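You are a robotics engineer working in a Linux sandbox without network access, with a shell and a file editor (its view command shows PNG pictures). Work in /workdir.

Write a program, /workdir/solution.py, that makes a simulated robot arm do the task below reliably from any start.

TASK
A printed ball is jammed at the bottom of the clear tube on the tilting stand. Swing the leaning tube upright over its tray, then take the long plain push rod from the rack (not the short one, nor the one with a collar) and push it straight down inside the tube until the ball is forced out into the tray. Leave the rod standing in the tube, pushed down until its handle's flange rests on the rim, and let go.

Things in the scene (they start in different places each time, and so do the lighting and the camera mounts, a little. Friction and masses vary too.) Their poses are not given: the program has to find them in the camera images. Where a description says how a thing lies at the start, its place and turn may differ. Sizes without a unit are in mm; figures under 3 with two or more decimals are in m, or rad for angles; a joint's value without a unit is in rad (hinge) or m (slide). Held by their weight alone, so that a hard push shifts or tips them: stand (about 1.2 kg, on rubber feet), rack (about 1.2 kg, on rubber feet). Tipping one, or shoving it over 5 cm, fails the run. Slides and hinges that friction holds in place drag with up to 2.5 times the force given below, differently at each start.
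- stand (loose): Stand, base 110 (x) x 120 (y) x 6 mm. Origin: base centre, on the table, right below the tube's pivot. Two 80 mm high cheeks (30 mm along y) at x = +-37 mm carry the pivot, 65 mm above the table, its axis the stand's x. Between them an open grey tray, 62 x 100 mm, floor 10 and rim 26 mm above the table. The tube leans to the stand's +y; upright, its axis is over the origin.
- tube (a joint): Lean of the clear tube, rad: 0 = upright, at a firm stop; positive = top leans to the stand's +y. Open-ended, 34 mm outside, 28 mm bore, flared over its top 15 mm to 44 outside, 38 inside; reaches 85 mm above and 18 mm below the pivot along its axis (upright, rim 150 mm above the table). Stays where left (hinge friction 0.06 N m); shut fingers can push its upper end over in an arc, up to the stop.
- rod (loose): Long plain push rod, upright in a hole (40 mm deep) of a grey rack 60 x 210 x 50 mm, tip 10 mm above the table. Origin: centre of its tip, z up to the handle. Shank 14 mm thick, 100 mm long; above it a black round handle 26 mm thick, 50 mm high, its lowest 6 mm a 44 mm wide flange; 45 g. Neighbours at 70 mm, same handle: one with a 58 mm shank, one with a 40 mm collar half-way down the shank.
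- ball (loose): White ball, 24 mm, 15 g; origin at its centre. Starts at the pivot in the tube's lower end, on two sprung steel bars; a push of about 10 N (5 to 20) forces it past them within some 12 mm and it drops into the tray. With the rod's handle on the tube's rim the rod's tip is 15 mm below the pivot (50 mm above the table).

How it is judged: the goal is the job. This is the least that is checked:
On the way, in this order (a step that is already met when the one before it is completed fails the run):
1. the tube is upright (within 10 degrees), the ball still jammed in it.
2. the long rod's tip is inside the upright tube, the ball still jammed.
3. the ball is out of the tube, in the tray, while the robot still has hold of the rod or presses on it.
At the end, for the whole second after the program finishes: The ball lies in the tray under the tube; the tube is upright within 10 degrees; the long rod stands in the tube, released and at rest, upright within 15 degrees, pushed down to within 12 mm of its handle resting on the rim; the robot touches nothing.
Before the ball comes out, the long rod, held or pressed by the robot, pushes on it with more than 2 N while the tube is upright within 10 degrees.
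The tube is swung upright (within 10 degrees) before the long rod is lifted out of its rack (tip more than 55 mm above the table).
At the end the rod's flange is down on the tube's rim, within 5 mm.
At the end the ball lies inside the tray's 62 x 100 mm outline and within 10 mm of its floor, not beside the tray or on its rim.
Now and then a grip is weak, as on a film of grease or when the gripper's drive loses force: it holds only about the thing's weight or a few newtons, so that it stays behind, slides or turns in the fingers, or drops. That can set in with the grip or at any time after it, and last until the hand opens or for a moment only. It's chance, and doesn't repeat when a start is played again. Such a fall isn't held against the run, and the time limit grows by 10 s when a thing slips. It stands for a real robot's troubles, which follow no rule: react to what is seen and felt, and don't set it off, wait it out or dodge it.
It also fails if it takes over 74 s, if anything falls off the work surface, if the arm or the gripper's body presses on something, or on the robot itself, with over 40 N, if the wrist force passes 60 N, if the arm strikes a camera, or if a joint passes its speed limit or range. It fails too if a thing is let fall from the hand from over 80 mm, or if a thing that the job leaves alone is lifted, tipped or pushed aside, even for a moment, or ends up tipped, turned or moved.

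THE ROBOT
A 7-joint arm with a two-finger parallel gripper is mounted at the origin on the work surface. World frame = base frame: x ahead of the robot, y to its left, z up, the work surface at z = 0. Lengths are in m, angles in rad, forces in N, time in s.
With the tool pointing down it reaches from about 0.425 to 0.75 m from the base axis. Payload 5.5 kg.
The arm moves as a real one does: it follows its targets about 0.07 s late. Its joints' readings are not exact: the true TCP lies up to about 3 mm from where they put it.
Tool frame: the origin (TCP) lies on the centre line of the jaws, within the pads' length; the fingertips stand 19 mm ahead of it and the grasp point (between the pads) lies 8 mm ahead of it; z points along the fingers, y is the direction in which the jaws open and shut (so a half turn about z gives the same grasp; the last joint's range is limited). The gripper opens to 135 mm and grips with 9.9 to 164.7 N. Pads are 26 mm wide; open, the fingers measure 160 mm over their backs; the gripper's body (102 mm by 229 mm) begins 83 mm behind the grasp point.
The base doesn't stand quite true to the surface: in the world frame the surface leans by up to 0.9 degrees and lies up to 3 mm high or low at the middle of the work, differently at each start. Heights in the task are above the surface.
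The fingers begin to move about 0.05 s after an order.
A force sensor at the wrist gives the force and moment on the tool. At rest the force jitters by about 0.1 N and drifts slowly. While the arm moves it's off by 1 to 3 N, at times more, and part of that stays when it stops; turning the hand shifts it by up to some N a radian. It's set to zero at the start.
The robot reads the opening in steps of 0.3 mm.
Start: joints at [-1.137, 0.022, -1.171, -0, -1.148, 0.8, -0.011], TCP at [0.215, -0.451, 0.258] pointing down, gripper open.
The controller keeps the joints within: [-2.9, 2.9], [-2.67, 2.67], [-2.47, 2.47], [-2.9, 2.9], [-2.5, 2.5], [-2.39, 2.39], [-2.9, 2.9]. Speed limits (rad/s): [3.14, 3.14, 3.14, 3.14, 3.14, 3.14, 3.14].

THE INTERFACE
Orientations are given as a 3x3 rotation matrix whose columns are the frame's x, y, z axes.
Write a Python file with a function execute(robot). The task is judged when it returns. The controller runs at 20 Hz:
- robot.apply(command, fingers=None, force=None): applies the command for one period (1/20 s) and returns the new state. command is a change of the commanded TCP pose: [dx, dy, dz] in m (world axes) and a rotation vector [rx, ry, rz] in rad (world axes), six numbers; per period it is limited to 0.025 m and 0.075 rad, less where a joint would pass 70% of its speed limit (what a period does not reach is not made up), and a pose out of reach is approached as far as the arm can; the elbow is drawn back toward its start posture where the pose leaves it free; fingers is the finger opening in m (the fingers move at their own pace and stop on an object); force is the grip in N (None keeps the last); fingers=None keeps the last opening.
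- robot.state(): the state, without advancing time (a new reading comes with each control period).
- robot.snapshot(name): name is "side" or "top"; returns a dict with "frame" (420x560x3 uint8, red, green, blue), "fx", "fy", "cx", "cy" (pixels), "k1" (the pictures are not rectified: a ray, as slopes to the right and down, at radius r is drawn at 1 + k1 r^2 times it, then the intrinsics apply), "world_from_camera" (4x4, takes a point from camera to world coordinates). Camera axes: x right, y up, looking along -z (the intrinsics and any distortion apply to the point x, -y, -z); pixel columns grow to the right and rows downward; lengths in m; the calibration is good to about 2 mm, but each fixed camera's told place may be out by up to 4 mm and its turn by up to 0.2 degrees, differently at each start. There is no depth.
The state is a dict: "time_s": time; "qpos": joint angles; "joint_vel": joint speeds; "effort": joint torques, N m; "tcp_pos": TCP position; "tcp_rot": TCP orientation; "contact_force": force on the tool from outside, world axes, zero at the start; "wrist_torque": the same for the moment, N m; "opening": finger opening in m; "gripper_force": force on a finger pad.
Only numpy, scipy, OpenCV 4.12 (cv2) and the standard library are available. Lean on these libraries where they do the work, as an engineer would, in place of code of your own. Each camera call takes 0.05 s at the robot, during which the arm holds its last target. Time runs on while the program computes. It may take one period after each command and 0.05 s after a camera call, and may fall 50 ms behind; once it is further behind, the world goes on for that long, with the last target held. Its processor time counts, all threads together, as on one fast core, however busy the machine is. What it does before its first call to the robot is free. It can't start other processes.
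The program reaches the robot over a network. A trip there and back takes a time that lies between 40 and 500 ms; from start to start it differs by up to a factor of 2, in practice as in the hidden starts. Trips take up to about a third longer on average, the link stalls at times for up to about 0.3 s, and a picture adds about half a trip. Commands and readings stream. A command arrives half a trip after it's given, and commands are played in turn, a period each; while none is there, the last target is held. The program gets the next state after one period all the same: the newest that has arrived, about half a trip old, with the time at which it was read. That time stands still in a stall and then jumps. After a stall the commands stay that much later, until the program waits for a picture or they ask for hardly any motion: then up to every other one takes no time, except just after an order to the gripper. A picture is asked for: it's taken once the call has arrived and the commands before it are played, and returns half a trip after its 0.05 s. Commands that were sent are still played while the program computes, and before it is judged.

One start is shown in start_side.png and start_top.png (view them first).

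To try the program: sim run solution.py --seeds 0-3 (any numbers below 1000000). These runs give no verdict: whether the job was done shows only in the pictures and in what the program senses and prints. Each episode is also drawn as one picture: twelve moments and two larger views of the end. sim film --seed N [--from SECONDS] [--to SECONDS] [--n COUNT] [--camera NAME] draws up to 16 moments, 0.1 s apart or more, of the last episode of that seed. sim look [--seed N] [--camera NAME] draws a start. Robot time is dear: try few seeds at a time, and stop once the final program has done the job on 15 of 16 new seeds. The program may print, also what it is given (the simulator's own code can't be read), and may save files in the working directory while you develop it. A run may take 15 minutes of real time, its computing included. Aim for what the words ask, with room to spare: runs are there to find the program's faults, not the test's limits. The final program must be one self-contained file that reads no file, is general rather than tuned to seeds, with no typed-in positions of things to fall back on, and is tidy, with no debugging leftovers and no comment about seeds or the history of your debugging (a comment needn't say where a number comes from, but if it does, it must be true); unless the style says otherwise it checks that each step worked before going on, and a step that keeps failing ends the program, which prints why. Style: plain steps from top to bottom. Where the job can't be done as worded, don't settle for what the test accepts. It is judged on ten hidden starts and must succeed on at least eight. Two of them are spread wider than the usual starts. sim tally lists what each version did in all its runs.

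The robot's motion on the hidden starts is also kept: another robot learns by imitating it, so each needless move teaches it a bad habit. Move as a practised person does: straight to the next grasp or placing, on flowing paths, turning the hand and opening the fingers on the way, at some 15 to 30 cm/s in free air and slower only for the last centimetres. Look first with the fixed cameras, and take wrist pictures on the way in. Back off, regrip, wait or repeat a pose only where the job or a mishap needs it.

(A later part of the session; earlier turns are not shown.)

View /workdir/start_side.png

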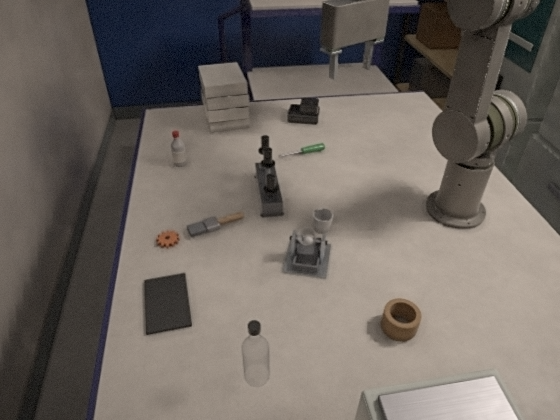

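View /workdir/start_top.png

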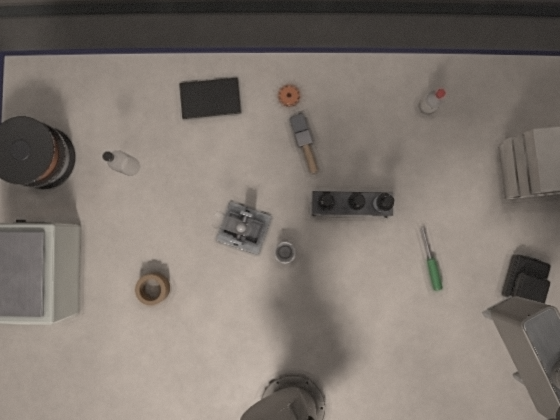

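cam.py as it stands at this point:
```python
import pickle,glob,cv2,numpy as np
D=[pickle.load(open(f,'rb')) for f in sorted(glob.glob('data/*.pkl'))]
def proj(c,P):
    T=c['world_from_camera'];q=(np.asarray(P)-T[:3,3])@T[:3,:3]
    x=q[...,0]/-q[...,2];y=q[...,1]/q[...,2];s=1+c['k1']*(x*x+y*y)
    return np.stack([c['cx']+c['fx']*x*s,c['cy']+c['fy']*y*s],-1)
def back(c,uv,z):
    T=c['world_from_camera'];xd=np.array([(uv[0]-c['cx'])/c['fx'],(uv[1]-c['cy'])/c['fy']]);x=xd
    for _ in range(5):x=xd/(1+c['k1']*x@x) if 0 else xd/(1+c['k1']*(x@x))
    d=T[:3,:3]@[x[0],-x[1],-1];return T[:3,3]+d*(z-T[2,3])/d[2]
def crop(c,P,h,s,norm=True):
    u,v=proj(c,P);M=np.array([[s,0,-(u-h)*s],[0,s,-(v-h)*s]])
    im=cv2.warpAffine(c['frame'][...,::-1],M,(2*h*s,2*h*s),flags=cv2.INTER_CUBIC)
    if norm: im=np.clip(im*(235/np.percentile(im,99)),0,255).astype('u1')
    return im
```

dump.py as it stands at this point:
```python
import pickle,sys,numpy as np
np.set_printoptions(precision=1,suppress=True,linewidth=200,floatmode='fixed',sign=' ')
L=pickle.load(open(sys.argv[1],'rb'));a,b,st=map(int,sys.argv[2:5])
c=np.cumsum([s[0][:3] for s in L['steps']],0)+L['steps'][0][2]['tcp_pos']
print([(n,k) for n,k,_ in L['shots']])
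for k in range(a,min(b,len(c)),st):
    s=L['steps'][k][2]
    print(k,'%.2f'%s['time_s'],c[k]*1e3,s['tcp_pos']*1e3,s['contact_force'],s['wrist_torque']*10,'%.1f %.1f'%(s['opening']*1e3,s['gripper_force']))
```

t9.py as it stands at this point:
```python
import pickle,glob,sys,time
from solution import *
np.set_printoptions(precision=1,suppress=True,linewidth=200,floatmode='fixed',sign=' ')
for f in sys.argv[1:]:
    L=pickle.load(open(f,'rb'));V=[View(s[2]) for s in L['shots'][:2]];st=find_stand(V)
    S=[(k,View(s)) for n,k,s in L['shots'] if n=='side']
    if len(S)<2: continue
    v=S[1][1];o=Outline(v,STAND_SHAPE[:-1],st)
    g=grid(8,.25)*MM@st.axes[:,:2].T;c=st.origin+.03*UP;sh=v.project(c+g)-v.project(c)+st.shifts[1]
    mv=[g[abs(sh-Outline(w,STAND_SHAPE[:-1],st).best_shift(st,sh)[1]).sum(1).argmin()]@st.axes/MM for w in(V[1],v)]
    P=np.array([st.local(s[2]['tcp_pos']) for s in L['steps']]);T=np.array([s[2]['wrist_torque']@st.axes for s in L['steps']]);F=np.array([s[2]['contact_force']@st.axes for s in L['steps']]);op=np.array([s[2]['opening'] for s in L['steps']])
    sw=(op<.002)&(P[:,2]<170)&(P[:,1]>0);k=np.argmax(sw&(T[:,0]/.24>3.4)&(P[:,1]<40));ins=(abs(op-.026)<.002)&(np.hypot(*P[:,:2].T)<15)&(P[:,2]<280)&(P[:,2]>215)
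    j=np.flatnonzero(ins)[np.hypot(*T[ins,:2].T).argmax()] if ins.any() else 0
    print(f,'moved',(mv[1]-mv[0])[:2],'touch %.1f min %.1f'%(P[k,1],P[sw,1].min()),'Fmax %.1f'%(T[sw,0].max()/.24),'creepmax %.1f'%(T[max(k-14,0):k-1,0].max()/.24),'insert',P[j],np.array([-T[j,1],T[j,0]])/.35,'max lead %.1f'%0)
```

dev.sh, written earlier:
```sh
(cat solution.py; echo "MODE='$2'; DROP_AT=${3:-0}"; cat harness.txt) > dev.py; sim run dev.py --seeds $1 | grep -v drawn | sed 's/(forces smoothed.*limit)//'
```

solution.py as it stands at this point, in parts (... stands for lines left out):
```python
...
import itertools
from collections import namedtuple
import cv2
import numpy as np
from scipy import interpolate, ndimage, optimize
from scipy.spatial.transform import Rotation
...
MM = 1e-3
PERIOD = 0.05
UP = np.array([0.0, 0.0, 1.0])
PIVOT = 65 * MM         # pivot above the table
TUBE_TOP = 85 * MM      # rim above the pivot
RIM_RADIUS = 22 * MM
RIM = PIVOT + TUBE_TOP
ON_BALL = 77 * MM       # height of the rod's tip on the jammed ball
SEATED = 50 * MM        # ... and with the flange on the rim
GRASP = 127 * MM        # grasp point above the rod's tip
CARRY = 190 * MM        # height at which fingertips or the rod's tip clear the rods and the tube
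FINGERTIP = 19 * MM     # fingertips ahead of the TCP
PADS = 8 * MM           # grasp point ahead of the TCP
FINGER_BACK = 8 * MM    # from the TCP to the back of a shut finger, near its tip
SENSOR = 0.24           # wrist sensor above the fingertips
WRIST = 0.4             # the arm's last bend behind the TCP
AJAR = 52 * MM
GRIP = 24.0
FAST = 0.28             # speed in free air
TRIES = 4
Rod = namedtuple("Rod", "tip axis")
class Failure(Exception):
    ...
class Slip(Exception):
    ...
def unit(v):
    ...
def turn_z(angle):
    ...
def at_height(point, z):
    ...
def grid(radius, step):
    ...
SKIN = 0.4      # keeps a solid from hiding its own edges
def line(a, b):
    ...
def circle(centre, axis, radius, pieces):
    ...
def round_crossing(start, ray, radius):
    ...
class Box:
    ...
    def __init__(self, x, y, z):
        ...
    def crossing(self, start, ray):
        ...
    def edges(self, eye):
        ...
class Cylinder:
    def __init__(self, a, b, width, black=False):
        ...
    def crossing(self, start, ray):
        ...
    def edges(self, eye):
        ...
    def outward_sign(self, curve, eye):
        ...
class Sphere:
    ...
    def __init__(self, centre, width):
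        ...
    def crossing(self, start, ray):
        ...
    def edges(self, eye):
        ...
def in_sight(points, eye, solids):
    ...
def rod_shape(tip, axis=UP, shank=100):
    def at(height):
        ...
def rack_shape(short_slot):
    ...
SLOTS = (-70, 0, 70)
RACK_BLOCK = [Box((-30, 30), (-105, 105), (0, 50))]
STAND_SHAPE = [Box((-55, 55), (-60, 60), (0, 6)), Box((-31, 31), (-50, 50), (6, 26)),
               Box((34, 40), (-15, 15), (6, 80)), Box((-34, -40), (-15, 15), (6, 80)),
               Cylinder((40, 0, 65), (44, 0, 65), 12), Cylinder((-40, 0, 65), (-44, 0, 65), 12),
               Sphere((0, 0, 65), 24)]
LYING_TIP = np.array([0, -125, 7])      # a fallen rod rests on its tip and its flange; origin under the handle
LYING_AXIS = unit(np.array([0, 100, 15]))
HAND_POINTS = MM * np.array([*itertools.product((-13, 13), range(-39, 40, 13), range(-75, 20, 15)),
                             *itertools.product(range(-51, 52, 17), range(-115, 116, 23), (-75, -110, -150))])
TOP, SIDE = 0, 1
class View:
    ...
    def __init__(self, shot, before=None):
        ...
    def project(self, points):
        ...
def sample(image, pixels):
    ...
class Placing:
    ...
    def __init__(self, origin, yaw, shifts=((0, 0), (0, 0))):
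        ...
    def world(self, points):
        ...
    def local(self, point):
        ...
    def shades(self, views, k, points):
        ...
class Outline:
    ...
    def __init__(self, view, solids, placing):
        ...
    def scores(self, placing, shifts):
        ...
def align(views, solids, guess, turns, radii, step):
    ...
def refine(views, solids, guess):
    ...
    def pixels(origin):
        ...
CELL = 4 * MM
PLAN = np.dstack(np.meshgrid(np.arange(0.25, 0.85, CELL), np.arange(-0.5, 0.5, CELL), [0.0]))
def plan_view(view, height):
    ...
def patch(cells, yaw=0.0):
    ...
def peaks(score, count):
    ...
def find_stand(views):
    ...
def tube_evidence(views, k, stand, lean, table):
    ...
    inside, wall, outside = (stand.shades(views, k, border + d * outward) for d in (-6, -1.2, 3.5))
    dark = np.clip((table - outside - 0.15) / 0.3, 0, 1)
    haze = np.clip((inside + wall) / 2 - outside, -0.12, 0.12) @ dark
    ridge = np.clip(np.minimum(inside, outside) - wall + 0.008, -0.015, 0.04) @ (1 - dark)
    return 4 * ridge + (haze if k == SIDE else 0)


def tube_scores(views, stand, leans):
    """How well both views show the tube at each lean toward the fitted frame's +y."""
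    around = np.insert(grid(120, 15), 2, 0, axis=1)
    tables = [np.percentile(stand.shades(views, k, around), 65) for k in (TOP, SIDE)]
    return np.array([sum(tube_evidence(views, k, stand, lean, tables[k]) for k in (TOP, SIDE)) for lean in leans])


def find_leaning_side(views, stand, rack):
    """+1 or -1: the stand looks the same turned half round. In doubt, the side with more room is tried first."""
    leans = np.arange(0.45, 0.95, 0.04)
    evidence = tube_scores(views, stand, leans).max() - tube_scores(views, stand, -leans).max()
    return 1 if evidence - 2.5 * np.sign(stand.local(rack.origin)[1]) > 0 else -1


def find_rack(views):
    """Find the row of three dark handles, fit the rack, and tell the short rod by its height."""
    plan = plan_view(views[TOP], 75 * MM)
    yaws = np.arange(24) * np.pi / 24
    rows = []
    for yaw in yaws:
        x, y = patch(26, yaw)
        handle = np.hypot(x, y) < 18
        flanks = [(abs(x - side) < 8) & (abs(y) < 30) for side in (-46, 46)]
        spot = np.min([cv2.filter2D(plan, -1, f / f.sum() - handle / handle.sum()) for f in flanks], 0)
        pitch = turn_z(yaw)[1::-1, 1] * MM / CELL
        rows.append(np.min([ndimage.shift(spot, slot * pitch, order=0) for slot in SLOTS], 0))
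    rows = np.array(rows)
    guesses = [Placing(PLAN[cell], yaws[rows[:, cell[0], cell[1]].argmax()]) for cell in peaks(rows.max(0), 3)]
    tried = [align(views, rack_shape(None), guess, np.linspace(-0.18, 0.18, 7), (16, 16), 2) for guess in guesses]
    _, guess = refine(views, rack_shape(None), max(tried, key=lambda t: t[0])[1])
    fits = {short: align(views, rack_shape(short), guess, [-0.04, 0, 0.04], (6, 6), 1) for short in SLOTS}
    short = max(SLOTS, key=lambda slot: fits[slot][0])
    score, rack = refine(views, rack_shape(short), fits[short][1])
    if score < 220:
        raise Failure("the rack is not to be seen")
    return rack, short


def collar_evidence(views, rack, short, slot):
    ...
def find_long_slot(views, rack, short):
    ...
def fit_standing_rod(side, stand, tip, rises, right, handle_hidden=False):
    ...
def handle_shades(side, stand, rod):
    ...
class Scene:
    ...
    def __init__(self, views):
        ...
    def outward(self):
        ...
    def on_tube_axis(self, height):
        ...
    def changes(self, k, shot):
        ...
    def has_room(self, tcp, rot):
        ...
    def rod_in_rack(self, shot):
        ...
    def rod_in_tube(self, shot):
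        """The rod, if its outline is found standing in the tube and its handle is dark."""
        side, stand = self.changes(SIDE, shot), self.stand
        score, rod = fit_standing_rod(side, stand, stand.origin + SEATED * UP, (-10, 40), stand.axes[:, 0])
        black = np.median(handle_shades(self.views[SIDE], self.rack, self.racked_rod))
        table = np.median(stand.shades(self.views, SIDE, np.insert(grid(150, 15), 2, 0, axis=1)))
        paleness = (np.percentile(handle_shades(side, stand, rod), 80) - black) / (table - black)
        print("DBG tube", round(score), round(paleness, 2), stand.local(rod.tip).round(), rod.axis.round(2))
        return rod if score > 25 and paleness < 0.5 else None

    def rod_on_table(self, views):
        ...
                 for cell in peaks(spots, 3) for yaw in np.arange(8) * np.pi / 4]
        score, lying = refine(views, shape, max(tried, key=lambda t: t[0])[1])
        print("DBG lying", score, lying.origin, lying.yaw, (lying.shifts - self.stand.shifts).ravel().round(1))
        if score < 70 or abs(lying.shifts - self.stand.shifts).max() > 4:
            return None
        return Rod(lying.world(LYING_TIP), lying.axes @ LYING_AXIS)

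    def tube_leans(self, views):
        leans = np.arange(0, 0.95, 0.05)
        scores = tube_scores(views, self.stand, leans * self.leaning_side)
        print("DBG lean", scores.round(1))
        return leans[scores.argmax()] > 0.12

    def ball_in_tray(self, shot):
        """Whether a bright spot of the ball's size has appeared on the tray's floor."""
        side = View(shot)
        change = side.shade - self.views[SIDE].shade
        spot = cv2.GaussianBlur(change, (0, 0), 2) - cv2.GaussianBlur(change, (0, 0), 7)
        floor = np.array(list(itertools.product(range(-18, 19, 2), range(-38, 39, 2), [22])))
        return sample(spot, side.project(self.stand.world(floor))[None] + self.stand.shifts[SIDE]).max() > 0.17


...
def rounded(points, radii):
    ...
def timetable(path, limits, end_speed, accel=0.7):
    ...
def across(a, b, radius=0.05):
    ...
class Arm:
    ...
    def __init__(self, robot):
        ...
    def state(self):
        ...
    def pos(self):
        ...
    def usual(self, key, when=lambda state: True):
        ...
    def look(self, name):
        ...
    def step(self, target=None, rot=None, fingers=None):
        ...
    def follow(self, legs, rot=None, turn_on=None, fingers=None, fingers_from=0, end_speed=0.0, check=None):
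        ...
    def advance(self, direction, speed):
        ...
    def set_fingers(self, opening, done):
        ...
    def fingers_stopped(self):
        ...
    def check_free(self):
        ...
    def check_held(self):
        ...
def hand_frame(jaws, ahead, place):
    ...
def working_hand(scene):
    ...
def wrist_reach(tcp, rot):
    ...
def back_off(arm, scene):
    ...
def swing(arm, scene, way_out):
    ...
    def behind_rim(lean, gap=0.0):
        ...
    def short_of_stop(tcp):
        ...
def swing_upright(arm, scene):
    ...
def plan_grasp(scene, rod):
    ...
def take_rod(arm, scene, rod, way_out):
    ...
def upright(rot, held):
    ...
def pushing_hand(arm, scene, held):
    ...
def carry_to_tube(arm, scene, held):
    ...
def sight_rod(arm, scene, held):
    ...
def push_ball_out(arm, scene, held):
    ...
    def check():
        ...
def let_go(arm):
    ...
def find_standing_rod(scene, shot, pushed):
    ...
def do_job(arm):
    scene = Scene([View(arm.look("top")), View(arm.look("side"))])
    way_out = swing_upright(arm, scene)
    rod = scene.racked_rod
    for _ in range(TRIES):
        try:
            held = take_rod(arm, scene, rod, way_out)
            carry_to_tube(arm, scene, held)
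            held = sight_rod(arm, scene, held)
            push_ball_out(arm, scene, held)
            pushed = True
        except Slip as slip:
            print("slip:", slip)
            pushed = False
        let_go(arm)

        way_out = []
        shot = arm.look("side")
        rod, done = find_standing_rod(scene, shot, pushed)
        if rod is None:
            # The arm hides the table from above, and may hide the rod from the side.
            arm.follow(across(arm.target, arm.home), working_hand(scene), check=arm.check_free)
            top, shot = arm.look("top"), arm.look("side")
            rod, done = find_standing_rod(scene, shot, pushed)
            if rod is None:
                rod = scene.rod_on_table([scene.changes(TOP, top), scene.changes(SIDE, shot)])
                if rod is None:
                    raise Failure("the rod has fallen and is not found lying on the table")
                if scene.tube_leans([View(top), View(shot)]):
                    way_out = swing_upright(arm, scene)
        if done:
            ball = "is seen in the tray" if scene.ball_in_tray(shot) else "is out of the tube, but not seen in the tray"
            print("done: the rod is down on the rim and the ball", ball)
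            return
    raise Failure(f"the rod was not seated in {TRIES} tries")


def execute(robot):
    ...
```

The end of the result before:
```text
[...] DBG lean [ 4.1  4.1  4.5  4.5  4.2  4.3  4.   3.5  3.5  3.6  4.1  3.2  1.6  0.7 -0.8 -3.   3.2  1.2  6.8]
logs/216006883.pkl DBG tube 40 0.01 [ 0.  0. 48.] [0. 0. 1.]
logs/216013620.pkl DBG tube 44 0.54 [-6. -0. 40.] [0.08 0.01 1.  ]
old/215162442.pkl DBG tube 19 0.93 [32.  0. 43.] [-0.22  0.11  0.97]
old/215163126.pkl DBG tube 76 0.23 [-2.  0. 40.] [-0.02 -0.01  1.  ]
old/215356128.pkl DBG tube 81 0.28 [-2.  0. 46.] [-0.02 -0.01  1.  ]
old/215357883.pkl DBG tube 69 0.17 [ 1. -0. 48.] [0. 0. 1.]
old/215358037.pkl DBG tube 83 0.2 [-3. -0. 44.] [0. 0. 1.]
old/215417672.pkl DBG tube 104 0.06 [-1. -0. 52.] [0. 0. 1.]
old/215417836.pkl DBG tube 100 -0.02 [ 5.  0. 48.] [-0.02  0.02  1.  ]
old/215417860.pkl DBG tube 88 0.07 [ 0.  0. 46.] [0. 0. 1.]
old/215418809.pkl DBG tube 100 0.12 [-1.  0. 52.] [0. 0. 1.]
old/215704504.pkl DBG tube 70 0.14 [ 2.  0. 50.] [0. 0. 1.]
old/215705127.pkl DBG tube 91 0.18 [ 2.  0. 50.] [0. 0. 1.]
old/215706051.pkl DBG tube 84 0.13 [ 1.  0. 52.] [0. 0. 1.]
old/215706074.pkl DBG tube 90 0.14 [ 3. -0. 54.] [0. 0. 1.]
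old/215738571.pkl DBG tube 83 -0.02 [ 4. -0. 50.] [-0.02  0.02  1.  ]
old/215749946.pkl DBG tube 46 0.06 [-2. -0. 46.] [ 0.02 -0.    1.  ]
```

```bash
cd /workdir; python3 - <<'E'
s=open('solution.py').read()
def rep(a,b):
    global s
    assert s.count(a)==1,a
    s=s.replace(a,b)
i=s.index("    def tube_leans");j=s.index("    def ball_in_tray");s=s[:i]+s[j:]
rep("paleness < 0.5","paleness < 0.42")
rep("                if scene.tube_leans([View(top), View(shot)]):\n","                if over_stand:      # the fall may have knocked the tube, which shows too faintly to tell\n")
rep("            # The arm hides the table","            over_stand = np.hypot(*(arm.target - scene.stand.origin)[:2]) < 0.07\n            # The arm hides the table")
i=s.index("def tube_scores");j=s.index("def find_rack")
s=s[:i]+'''def find_leaning_side(views, stand, rack):
    """+1 or -1: the stand looks the same turned half round. In doubt, the side with more room is tried first."""
    around = np.insert(grid(120, 15), 2, 0, axis=1)
    tables = [np.percentile(stand.shades(views, k, around), 65) for k in (TOP, SIDE)]

    def evidence(side):
        best = max(sum(tube_evidence(views, k, stand, side * lean, tables[k]) for k in (TOP, SIDE))
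                   for lean in np.arange(0.45, 0.95, 0.04))
        return best + (2.5 if side * stand.local(rack.origin)[1] < 0 else 0)
    return max((1, -1), key=evidence)


'''+s[j:]
open('solution.py','w').write(s)
E
sed -i 's/st\[.gripper_force.\] > 20/st["gripper_force"] > 15/' harness.txt; mv logs/* old/; bash dev.sh 17-18 drop 0.1;  bash dev.sh 20-23 drop 0.02
```

```text
seed 17: ran (18.87 s, 1.38 s of it while the program computed)
  peaks : {'wrist_N': 6.27, 'joint_speed': 0.2}
  printed:
    DBG [0.56375181 0.25874986 0.00341996] 0.12269908169872414 offset -4.580382177984142
    slip: the rod is not between the fingers
    DBG rack 0.3310576
    DBG tube 48 0.72 [-32.   0.  54.] [0.2  0.02 0.98]
    DBG rack 0.27674994
    DBG tube 48 0.78 [-18.   0.  56.] [0.08 0.01 1.  ]
    DBG lying 148.26872038716107 [0.52340054 0.14284145 0.00158399] -0.13 [ 1.   0.2 -0.1  1. ]
    stopped: the fallen rod lies where the hand cannot take it
    logs/216842971.pkl
seed 18: ran (32.71 s, 1.27 s of it while the program computed)
  peaks : {'wrist_N': 26.72, 'joint_speed': 0.56}
  printed:
    DBG [ 0.52149897  0.28477655 -0.00077332] -0.33269908169872414 offset -2.2556003514429754
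    slip: the rod is not between the fingers
    DBG rack 0.020189445
    DBG tube 12 0.89 [-5.  0. 40.] [ 0.02 -0.01  1.  ]
    DBG rack 0.20573841
    DBG tube 16 0.99 [ 3.  0. 40.] [-0.05  0.02  1.  ]
    DBG lying 154.98216070093162 [ 0.49010825  0.02243337 -0.00153313] 0.4353981633974483 [ 0.4 -0.2  0.3  0.8]
    DBG sight 65 [ 2. -5.  8.] [-0.01  0.02  1.  ]
    DBG push 25 True 60
    DBG tube 108 0.19 [ 0.  0. 50.] [0. 0. 1.]
    done: the rod is down on the rim and the ball is out of the tube, but not seen in the tray
    logs/216870762.pkl
2 run
seed 20: ran (16.7 s, 1.36 s of it while the program computed)
  peaks : {'wrist_N': 6.75, 'joint_speed': 0.19}
  printed:
    DBG [4.49218641e-01 1.35863296e-01 9.45529956e-06] -0.21269908169872417 offset 2.82724008141233
    slip: the rod is not between the fingers
    DBG rack 0.34115538
    DBG tube 14 0.76 [17. -0. 48.] [-0.05  0.01  1.  ]
    DBG rack 0.40663424
    DBG tube 15 0.82 [28.  0. 51.] [-0.16  0.03  0.99]
    DBG lying 112.81500045578167 [ 3.96696287e-01  2.86104757e-02 -2.69513538e-04] 0.8153981633974483 [ 0.1  0.2 -0.2  0.2]
    stopped: the fallen rod lies where the hand cannot take it
    logs/216908592.pkl
seed 21: ran (30.32 s, 1.34 s of it while the program computed)
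  peaks : {'wrist_N': 14.71, 'joint_speed': 0.56}
  printed:
    DBG [0.65076552 0.1897226  0.00112932] -0.38269908169872413 offset -6.27116963649638
    slip: the rod is not between the fingers
    DBG rack 0.2714018
    DBG tube 18 1.02 [ 8.  0. 40.] [-0.07  0.03  1.  ]
    DBG rack 0.25535277
    DBG tube 18 1.01 [ 8.  0. 40.] [-0.07  0.03  1.  ]
    DBG lying 153.97568193662073 [4.88399275e-01 5.62508567e-02 3.70892691e-04] 0.22999999999999998 [0.5 0.1 0.2 0.4]
    DBG sight 76 [-3.  0.  6.] [0. 0. 1.]
    DBG push 9 True 50
    DBG tube 81 0.05 [ 8. -0. 48.] [-0.05  0.02  1.  ]
    done: the rod is down on the rim and the ball is seen in the tray
    logs/216929604.pkl
seed 22: ran (33.32 s, 1.43 s of it while the program computed)
  peaks : {'wrist_N': 13.37, 'joint_speed': 0.52}
  printed:
    DBG [ 0.52601787  0.04397623 -0.00077   ] 0.14269908169872414 offset 3.4881780949836894
    slip: the rod is not between the fingers
    DBG rack 0.6084314
    DBG tube 11 0.94 [ 3. -0. 40.] [-0.08 -0.01  1.  ]
    DBG rack 0.6254614
    DBG tube 11 0.94 [ 3. -0. 40.] [-0.08 -0.01  1.  ]
    DBG lying 99.35973062000673 [ 0.40353154 -0.03427159 -0.00065704] 2.056194490192345 [-0.3  0.9 -1.  -0.1]
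    DBG [ 0.52609934  0.04340915 -0.00077   ] 0.14269908169872414 offset 5.668834474548238
    DBG sight 28 [ 9. -2.  2.] [-0.05  0.01  1.  ]
    DBG push 9 True 54
    DBG tube 57 0.24 [ 0.  0. 54.] [0. 0. 1.]
    done: the rod is down on the rim and the ball is seen in the tray
    logs/216951294.pkl
seed 23: ran (23.69 s, 1.23 s of it while the program computed)
  peaks : {'wrist_N': 6.68, 'joint_speed': 0.19}
  printed:
    DBG [5.00838467e-01 1.80835982e-01 4.99466706e-04] -0.14269908169872414 offset 4.994044402519479
    slip: the rod is not between the fingers
    DBG rack 0.06768034
    DBG tube 26 1.09 [-16.   0.  40.] [-0.02  0.    1.  ]
    DBG rack 0.062628664
    DBG tube 24 1.1 [-18.  -0.  40.] [0. 0. 1.]
    DBG lying 145.3323283987283 [4.10409760e-01 7.85651512e-02 1.47050861e-04] 0.6553981633974483 [ 0.1  0.4 -0.4  0.2]
    DBG [5.00542977e-01 1.78779330e-01 4.99466706e-04] -0.14269908169872414 offset 6.25075569787141
    stopped: the fallen rod lies where the hand cannot take it
    logs/216919385.pkl
4 run
```

```bash
cd /workdir; python3 - <<'E'
from cam import *
o=[]
for f in('216842971','216908592','216919385'):
    L=pickle.load(open(f'logs/{f}.pkl','rb'));o.append(cv2.resize([s for n,k,s in L['shots'] if n=='top'][-1]['frame'][140:340,170:370,::-1],(560,560),interpolation=cv2.INTER_CUBIC))
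p=[]
for f in('216870762','216929604','216951294'):
    L=pickle.load(open(f'logs/{f}.pkl','rb'));n,k,s=L['shots'][-1];p.append(crop(s,L['steps'][k-1][2]['tcp_pos']-[0,0,.15],70,4))
    q=np.array([s[2]['qpos'] for s in L['steps']]);print(q.min(0).round(2),q.max(0).round(2))
cv2.imwrite('/tmp/a.png',np.vstack([np.hstack(o),np.hstack(p)]))
E
python3 dump.py logs/216870762.pkl 470 600 4; ls -t pics | head -7
```

View /tmp/a.png

```text
[-1.14 -0.42 -1.85 -0.63 -1.22  0.4  -0.81] [ 0.7   0.69 -0.33  0.83 -0.7   1.41  1.93]
[-1.14 -0.34 -1.65 -0.62 -1.23  0.48 -0.76] [ 0.69  0.73 -0.55  0.85 -0.73  1.18  2.09]
[-1.14 -0.79 -2.33 -0.82 -1.42  0.13 -1.29] [ 0.63  0.71 -0.66  0.5  -0.93  1.47  0.12]
[('top', 0), ('side', 0), ('side', 297), ('top', 351), ('side', 351), ('side', 508), ('side', 576)]
470 25.67 [ 489.9   57.4  329.8] [ 484.0   40.0  327.2] [ 0.9  0.7  0.6] [ 9.0  4.3  0.0] 25.7 23.7
474 25.87 [ 493.8   83.2  329.6] [ 488.7   61.7  336.2] [-0.4 -0.0  0.5] [ 9.0  4.0  0.3] 25.7 23.7
478 26.07 [ 497.7  109.0  329.1] [ 492.0   88.8  335.3] [-1.2 -0.3 -1.0] [ 7.5  3.4  0.2] 25.7 23.7
482 26.27 [ 501.6  134.8  328.5] [ 495.7  114.6  334.9] [-0.6 -0.0 -0.4] [ 4.9  2.3  0.0] 25.7 23.7
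486 26.47 [ 505.6  160.6  328.0] [ 499.3  140.7  334.2] [ 0.2  0.0 -1.8] [ 1.4  0.7  0.1] 25.7 23.7
490 26.67 [ 509.5  186.5  327.5] [ 502.8  167.3  333.3] [-2.4 -1.7 -0.2] [-2.3 -1.0 -0.1] 25.7 23.7
494 26.87 [ 513.4  212.3  327.0] [ 506.4  193.8  332.4] [-0.3  1.1  0.8] [-5.8 -3.0  0.0] 25.7 23.7
498 27.07 [ 517.3  238.1  326.5] [ 511.4  220.0  333.7] [-1.5 -0.1 -0.7] [-9.0 -4.2 -0.2] 25.7 23.7
502 27.27 [ 521.2  263.9  325.9] [ 516.1  246.0  334.4] [-0.2 -0.6 -1.7] [-11.2  -5.1  -0.2] 25.7 23.7
506 27.47 [ 523.2  277.3  325.7] [ 519.7  269.8  333.8] [-0.7  1.1  0.7] [-11.2  -5.3  -0.4] 25.7 23.7
510 27.88 [ 522.9  278.1  318.4] [ 521.8  276.4  327.0] [ 0.8  0.3  0.3] [-12.3  -5.9  -0.3] 25.7 23.7
514 28.08 [ 521.9  280.2  299.2] [ 523.5  279.6  315.2] [-0.1  0.2  0.4] [-11.8  -5.8  -0.4] 25.7 23.7
518 28.28 [ 521.4  281.2  279.1] [ 522.8  280.4  292.3] [ 0.2 -0.5 -0.2] [-12.7  -5.6  -0.1] 25.7 23.7
522 28.48 [ 521.4  281.2  257.8] [ 521.9  281.0  271.7] [ 0.1 -0.8 -1.0] [-12.7  -5.9  -0.2] 25.7 23.7
526 28.68 [ 521.4  281.2  236.6] [ 521.7  281.0  252.5] [-0.1  0.5  0.5] [-12.5  -5.9  -0.4] 25.7 23.7
530 28.88 [ 521.4  281.2  216.9] [ 521.6  280.9  233.6] [-0.0 -0.5  0.7] [-12.3  -5.4  -0.0] 25.7 23.7
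534 29.08 [ 521.4  281.2  212.1] [ 520.8  280.7  216.0] [-0.2  0.1 -1.4] [-13.5  -6.1  -0.2] 25.7 23.7
538 29.28 [ 521.4  281.2  206.2] [ 521.2  281.3  212.2] [-0.8 -0.3  8.6] [-0.1  1.0  0.2] 25.7 23.7
542 29.48 [ 521.4  281.2  200.9] [ 521.5  281.2  206.3] [-0.1  0.9  2.4] [-5.9 -2.6  0.0] 25.7 23.8
546 29.68 [ 521.4  281.2  194.9] [ 521.6  280.8  199.5] [-0.1  0.4  0.3] [-12.6  -5.8  -0.4] 25.7 23.9
550 29.88 [ 521.4  281.2  188.9] [ 521.5  280.8  193.6] [-0.6 -0.0  0.1] [-12.6  -5.8  -0.2] 25.7 24.0
554 30.08 [ 521.4  281.2  184.3] [ 521.4  280.9  187.6] [ 0.9 -1.6  3.8] [-6.1 -2.5 -0.6] 25.7 24.0
558 30.28 [ 521.4  281.2  184.0] [ 521.7  281.0  186.7] [ 0.8  1.6  1.6] [-9.7 -5.0 -0.8] 26.9 0.0
562 30.48 [ 521.4  281.2  187.2] [ 522.2  280.7  184.2] [-0.1 -0.2  0.3] [-11.9  -5.4  -0.2] 50.7 0.0
566 30.68 [ 521.4  281.2  212.7] [ 521.4  280.6  186.0] [ 0.0  0.6 -1.4] [-12.7  -6.1  -0.5] 52.0 0.0
570 30.88 [ 521.4  281.2  250.1] [ 520.5  281.7  218.6] [ 0.5 -1.3  1.7] [-11.8  -5.6  -0.1] 52.0 0.0
574 31.08 [ 521.4  281.2  269.2] [ 521.2  282.3  257.9] [-0.2 -0.9  2.1] [-11.0  -5.1  -0.2] 52.0 0.0
film_102_23.png
film_102_22.png
film_102_21.png
film_102_20.png
film_98_18.png
film_98_17.png
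film_48_19.png
```

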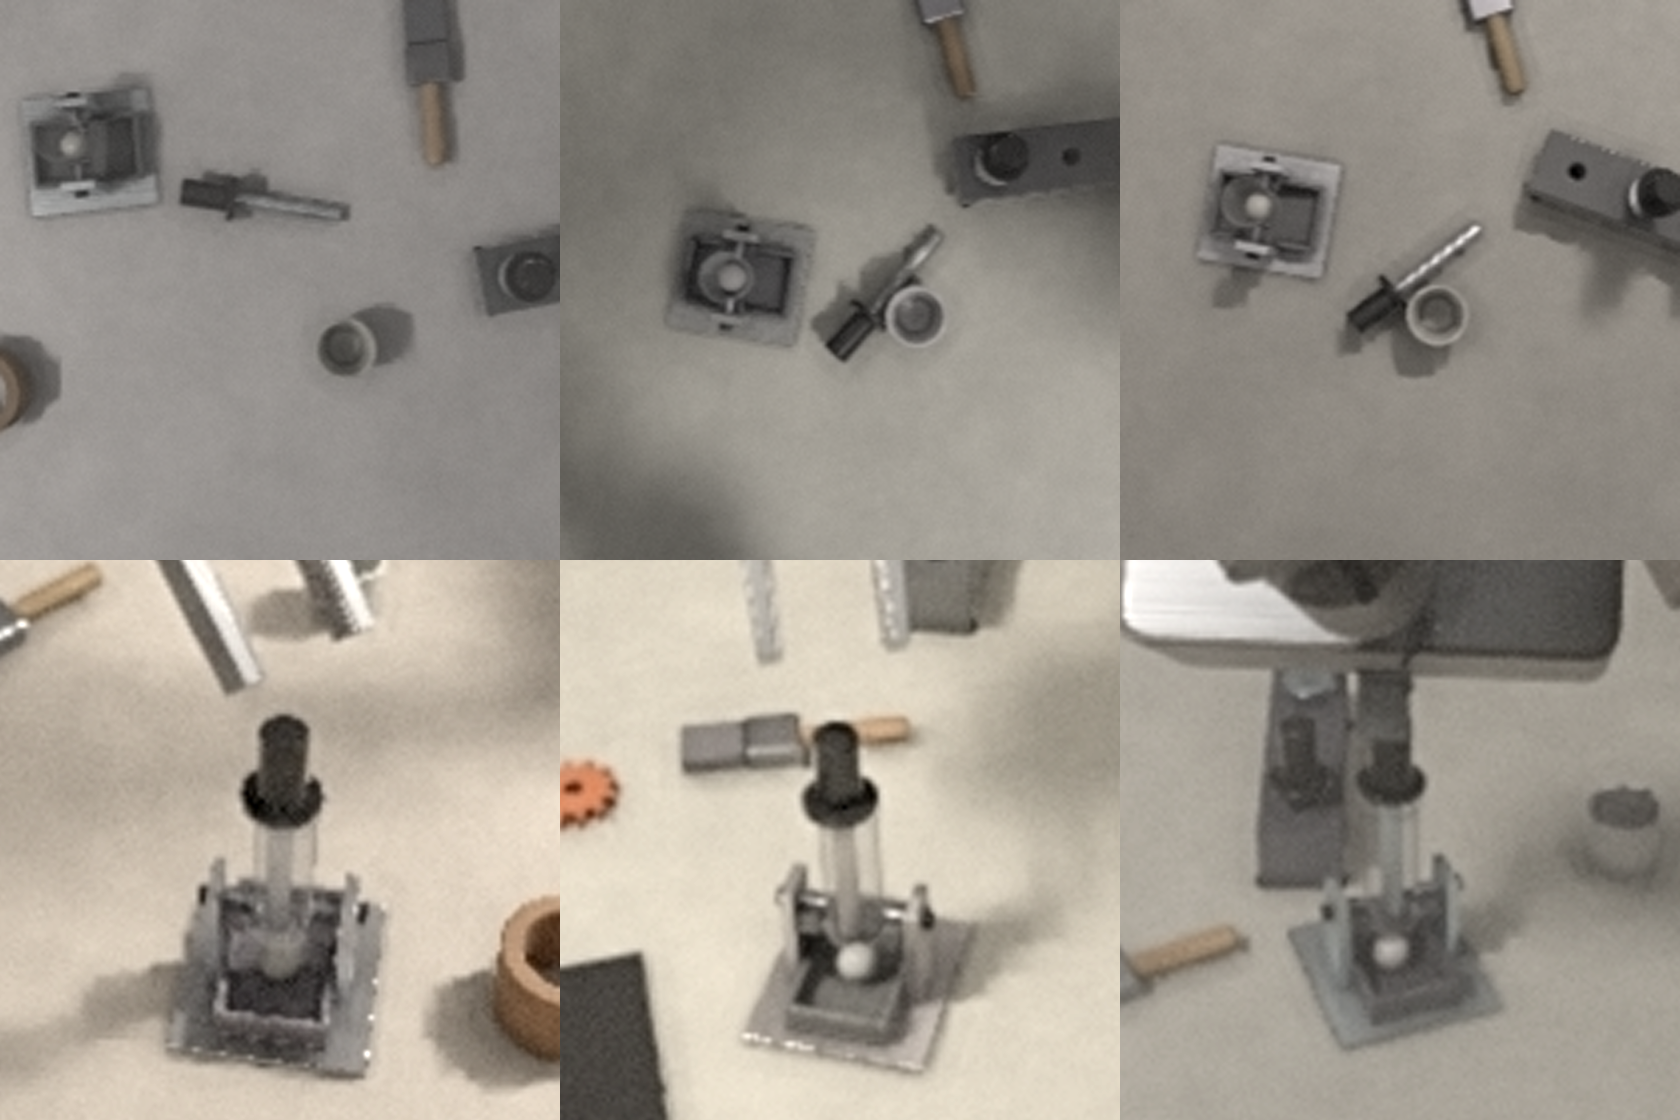

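```bash
cd /workdir; mv logs/* old/; bash dev.sh 200-207; bash dev.sh 10; bash dev.sh 18; python3 t9.py logs/*; cat > weak.py <<'E'
import pickle,sys,numpy as np
for f in sys.argv[1:]:
    L=pickle.load(open(f,'rb'));g=np.array([s[2]['gripper_force'] for s in L['steps']]);o=np.array([s[2]['opening'] for s in L['steps']])
    w=None;W=[]
    for s in L['steps']:
        w=s[1] if s[1] is not None else w;W.append(w==0)
    m=np.array(W)&(abs(o-.0255)<.003)&(g<15)&(np.arange(len(g))>100)
    if m.sum()>1:print(f,np.flatnonzero(m),g[m].round(1))
E
python3 weak.py logs/* old/*
```

```text
seed 200: ran (18.46 s, 0.72 s of it while the program computed)
  peaks : {'wrist_N': 11.73, 'joint_speed': 0.26}
  printed:
    DBG [ 0.6648518   0.25063866 -0.00277191] -0.08269908169872417 offset 2.4557268569041084
    DBG sight 79 [-1.  0. -0.] [0. 0. 1.]
    DBG push 8 True 54
    DBG tube 109 0.0 [ 2.  0. 50.] [-0.02  0.    1.  ]
    done: the rod is down on the rim and the ball is out of the tube, but not seen in the tray
    logs/217026711.pkl
seed 201: ran (20.37 s, 0.74 s of it while the program computed)
  peaks : {'wrist_N': 24.16, 'joint_speed': 0.19}
  printed:
    DBG [ 0.50719852  0.11088294 -0.00094527] 0.08269908169872416 offset -2.028421335584663
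    DBG sight 64 [-1. -0. -2.] [0. 0. 1.]
    DBG push 9 True 51
    DBG tube 74 0.04 [ 1.  0. 48.] [0. 0. 1.]
    done: the rod is down on the rim and the ball is out of the tube, but not seen in the tray
    logs/217024002.pkl
seed 202: ran (17.87 s, 0.83 s of it while the program computed)
  peaks : {'wrist_N': 14.56, 'joint_speed': 0.2}
  printed:
    DBG [0.65080311 0.08710694 0.00137675] -0.14269908169872414 offset -0.7331095251620727
    DBG sight 64 [-1.  0. -4.] [0. 0. 1.]
    DBG push 12 True 45
    DBG tube 75 0.31 [15.  0. 43.] [-0.12  0.02  0.99]
    done: the rod is down on the rim and the ball is seen in the tray
    logs/217025058.pkl
seed 203: ran (17.87 s, 0.76 s of it while the program computed)
  peaks : {'wrist_N': 14.11, 'joint_speed': 0.24}
  printed:
    DBG [6.34557918e-01 1.33129081e-01 5.82360803e-04] -0.5626990816987242 offset 1.159058155683769
    DBG sight 39 [-5.  3.  2.] [ 0.04 -0.03  1.  ]
    DBG push 8 True 54
    DBG tube 72 0.11 [ 3.  0. 50.] [0. 0. 1.]
    done: the rod is down on the rim and the ball is seen in the tray
    logs/217025517.pkl
seed 204: ran (18.86 s, 0.84 s of it while the program computed)
  peaks : {'wrist_N': 16.17, 'joint_speed': 0.2}
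  printed:
    DBG [0.5180719  0.3136284  0.00058111] -0.04269908169872416 offset 3.4357045194742666
    DBG sight 88 [-3.  0. -2.] [0. 0. 1.]
    DBG push 8 True 50
    DBG tube 101 0.26 [ 2. -0. 48.] [0. 0. 1.]
    done: the rod is down on the rim and the ball is seen in the tray
    logs/217062575.pkl
seed 205: ran (19.66 s, 0.75 s of it while the program computed)
  peaks : {'wrist_N': 14.24, 'joint_speed': 0.19}
  printed:
    DBG [0.49804392 0.20718796 0.0005219 ] 0.21269908169872415 offset -5.0802906390514515
    DBG sight 76 [-3. -1.  0.] [0. 0. 1.]
    DBG push 8 True 50
    DBG tube 92 0.16 [ 2. -0. 48.] [0. 0. 1.]
    done: the rod is down on the rim and the ball is out of the tube, but not seen in the tray
    logs/217061879.pkl
seed 206: ran (21.32 s, 0.7 s of it while the program computed)
  peaks : {'wrist_N': 10.19, 'joint_speed': 0.26}
  printed:
    DBG [6.46573644e-01 2.49684132e-01 5.72906582e-04] -0.2026990816987242 offset 1.5975446542907321
    slip: the rod is not between the fingers
    DBG rack 0.92137897
    DBG sight 64 [-1.  0.  2.] [0. 0. 1.]
    DBG push 9 True 54
    DBG tube 88 0.09 [ 0.  0. 46.] [0. 0. 1.]
    done: the rod is down on the rim and the ball is out of the tube, but not seen in the tray
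    logs/217078696.pkl
seed 207: ran (17.81 s, 0.91 s of it while the program computed)
  peaks : {'wrist_N': 15.16, 'joint_speed': 0.19}
  printed:
    DBG [ 0.44735889  0.24444094 -0.00176497] 0.46269908169872415 offset 2.1500751559146085
    DBG sight 62 [-8. -4.  0.] [0.04 0.02 1.  ]
    DBG push 8 True 53
    DBG tube 92 0.07 [-5. -0. 50.] [0.04 0.02 1.  ]
    done: the rod is down on the rim and the ball is seen in the tray
    logs/217054911.pkl
8 run
seed 10: ran (16.3 s, 0.97 s of it while the program computed)
  peaks : {'wrist_N': 11.82, 'joint_speed': 0.19}
  printed:
    DBG [ 0.55836341  0.05516593 -0.00221956] -0.7726990816987241 offset 3.5732500631468276
    DBG sight 39 [ 4. -4.  2.] [-0.02  0.02  1.  ]
    DBG push 8 True 55
    DBG tube 53 0.27 [ 1. -0. 50.] [0. 0. 1.]
    done: the rod is down on the rim and the ball is out of the tube, but not seen in the tray
    logs/217115918.pkl
1 run
seed 18: ran (21.57 s, 0.57 s of it while the program computed)
  peaks : {'wrist_N': 16.9, 'joint_speed': 0.24}
  printed:
    DBG [ 0.52149954  0.28477819 -0.00077332] -0.33269908169872414 offset -2.238522256155794
    DBG sight 74 [-3.  1.  2.] [0. 0. 1.]
    DBG push 9 True 53
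    DBG tube 93 0.25 [ 0.  0. 50.] [0. 0. 1.]
    done: the rod is down on the rim and the ball is seen in the tray
    logs/217157403.pkl
1 run
logs/217078696.pkl [186 187 188 189 190 191 192] [5.5 1.2 0.8 0.9 0.8 0.8 0. ]
old/215904657.pkl [205 255 256 257] [0.  9.2 7.  6.7]
old/216870762.pkl [221 270 277] [0.2 0.  0. ]
old/216919385.pkl [209 216 302] [0. 0. 0.]
Traceback (most recent call last):
  File "/workdir/t9.py", line 10, in <module>
    mv=[g[abs(sh-Outline(w,STAND_SHAPE[:-1],st).best_shift(st,sh)[1]).sum(1).argmin()]@st.axes/MM for w in(V[1],v)]
                 ^^^^^^^^^^^^^^^^^^^^^^^^^^^^^^^^^^^^^^^^^
AttributeError: 'Outline' object has no attribute 'best_shift'
```

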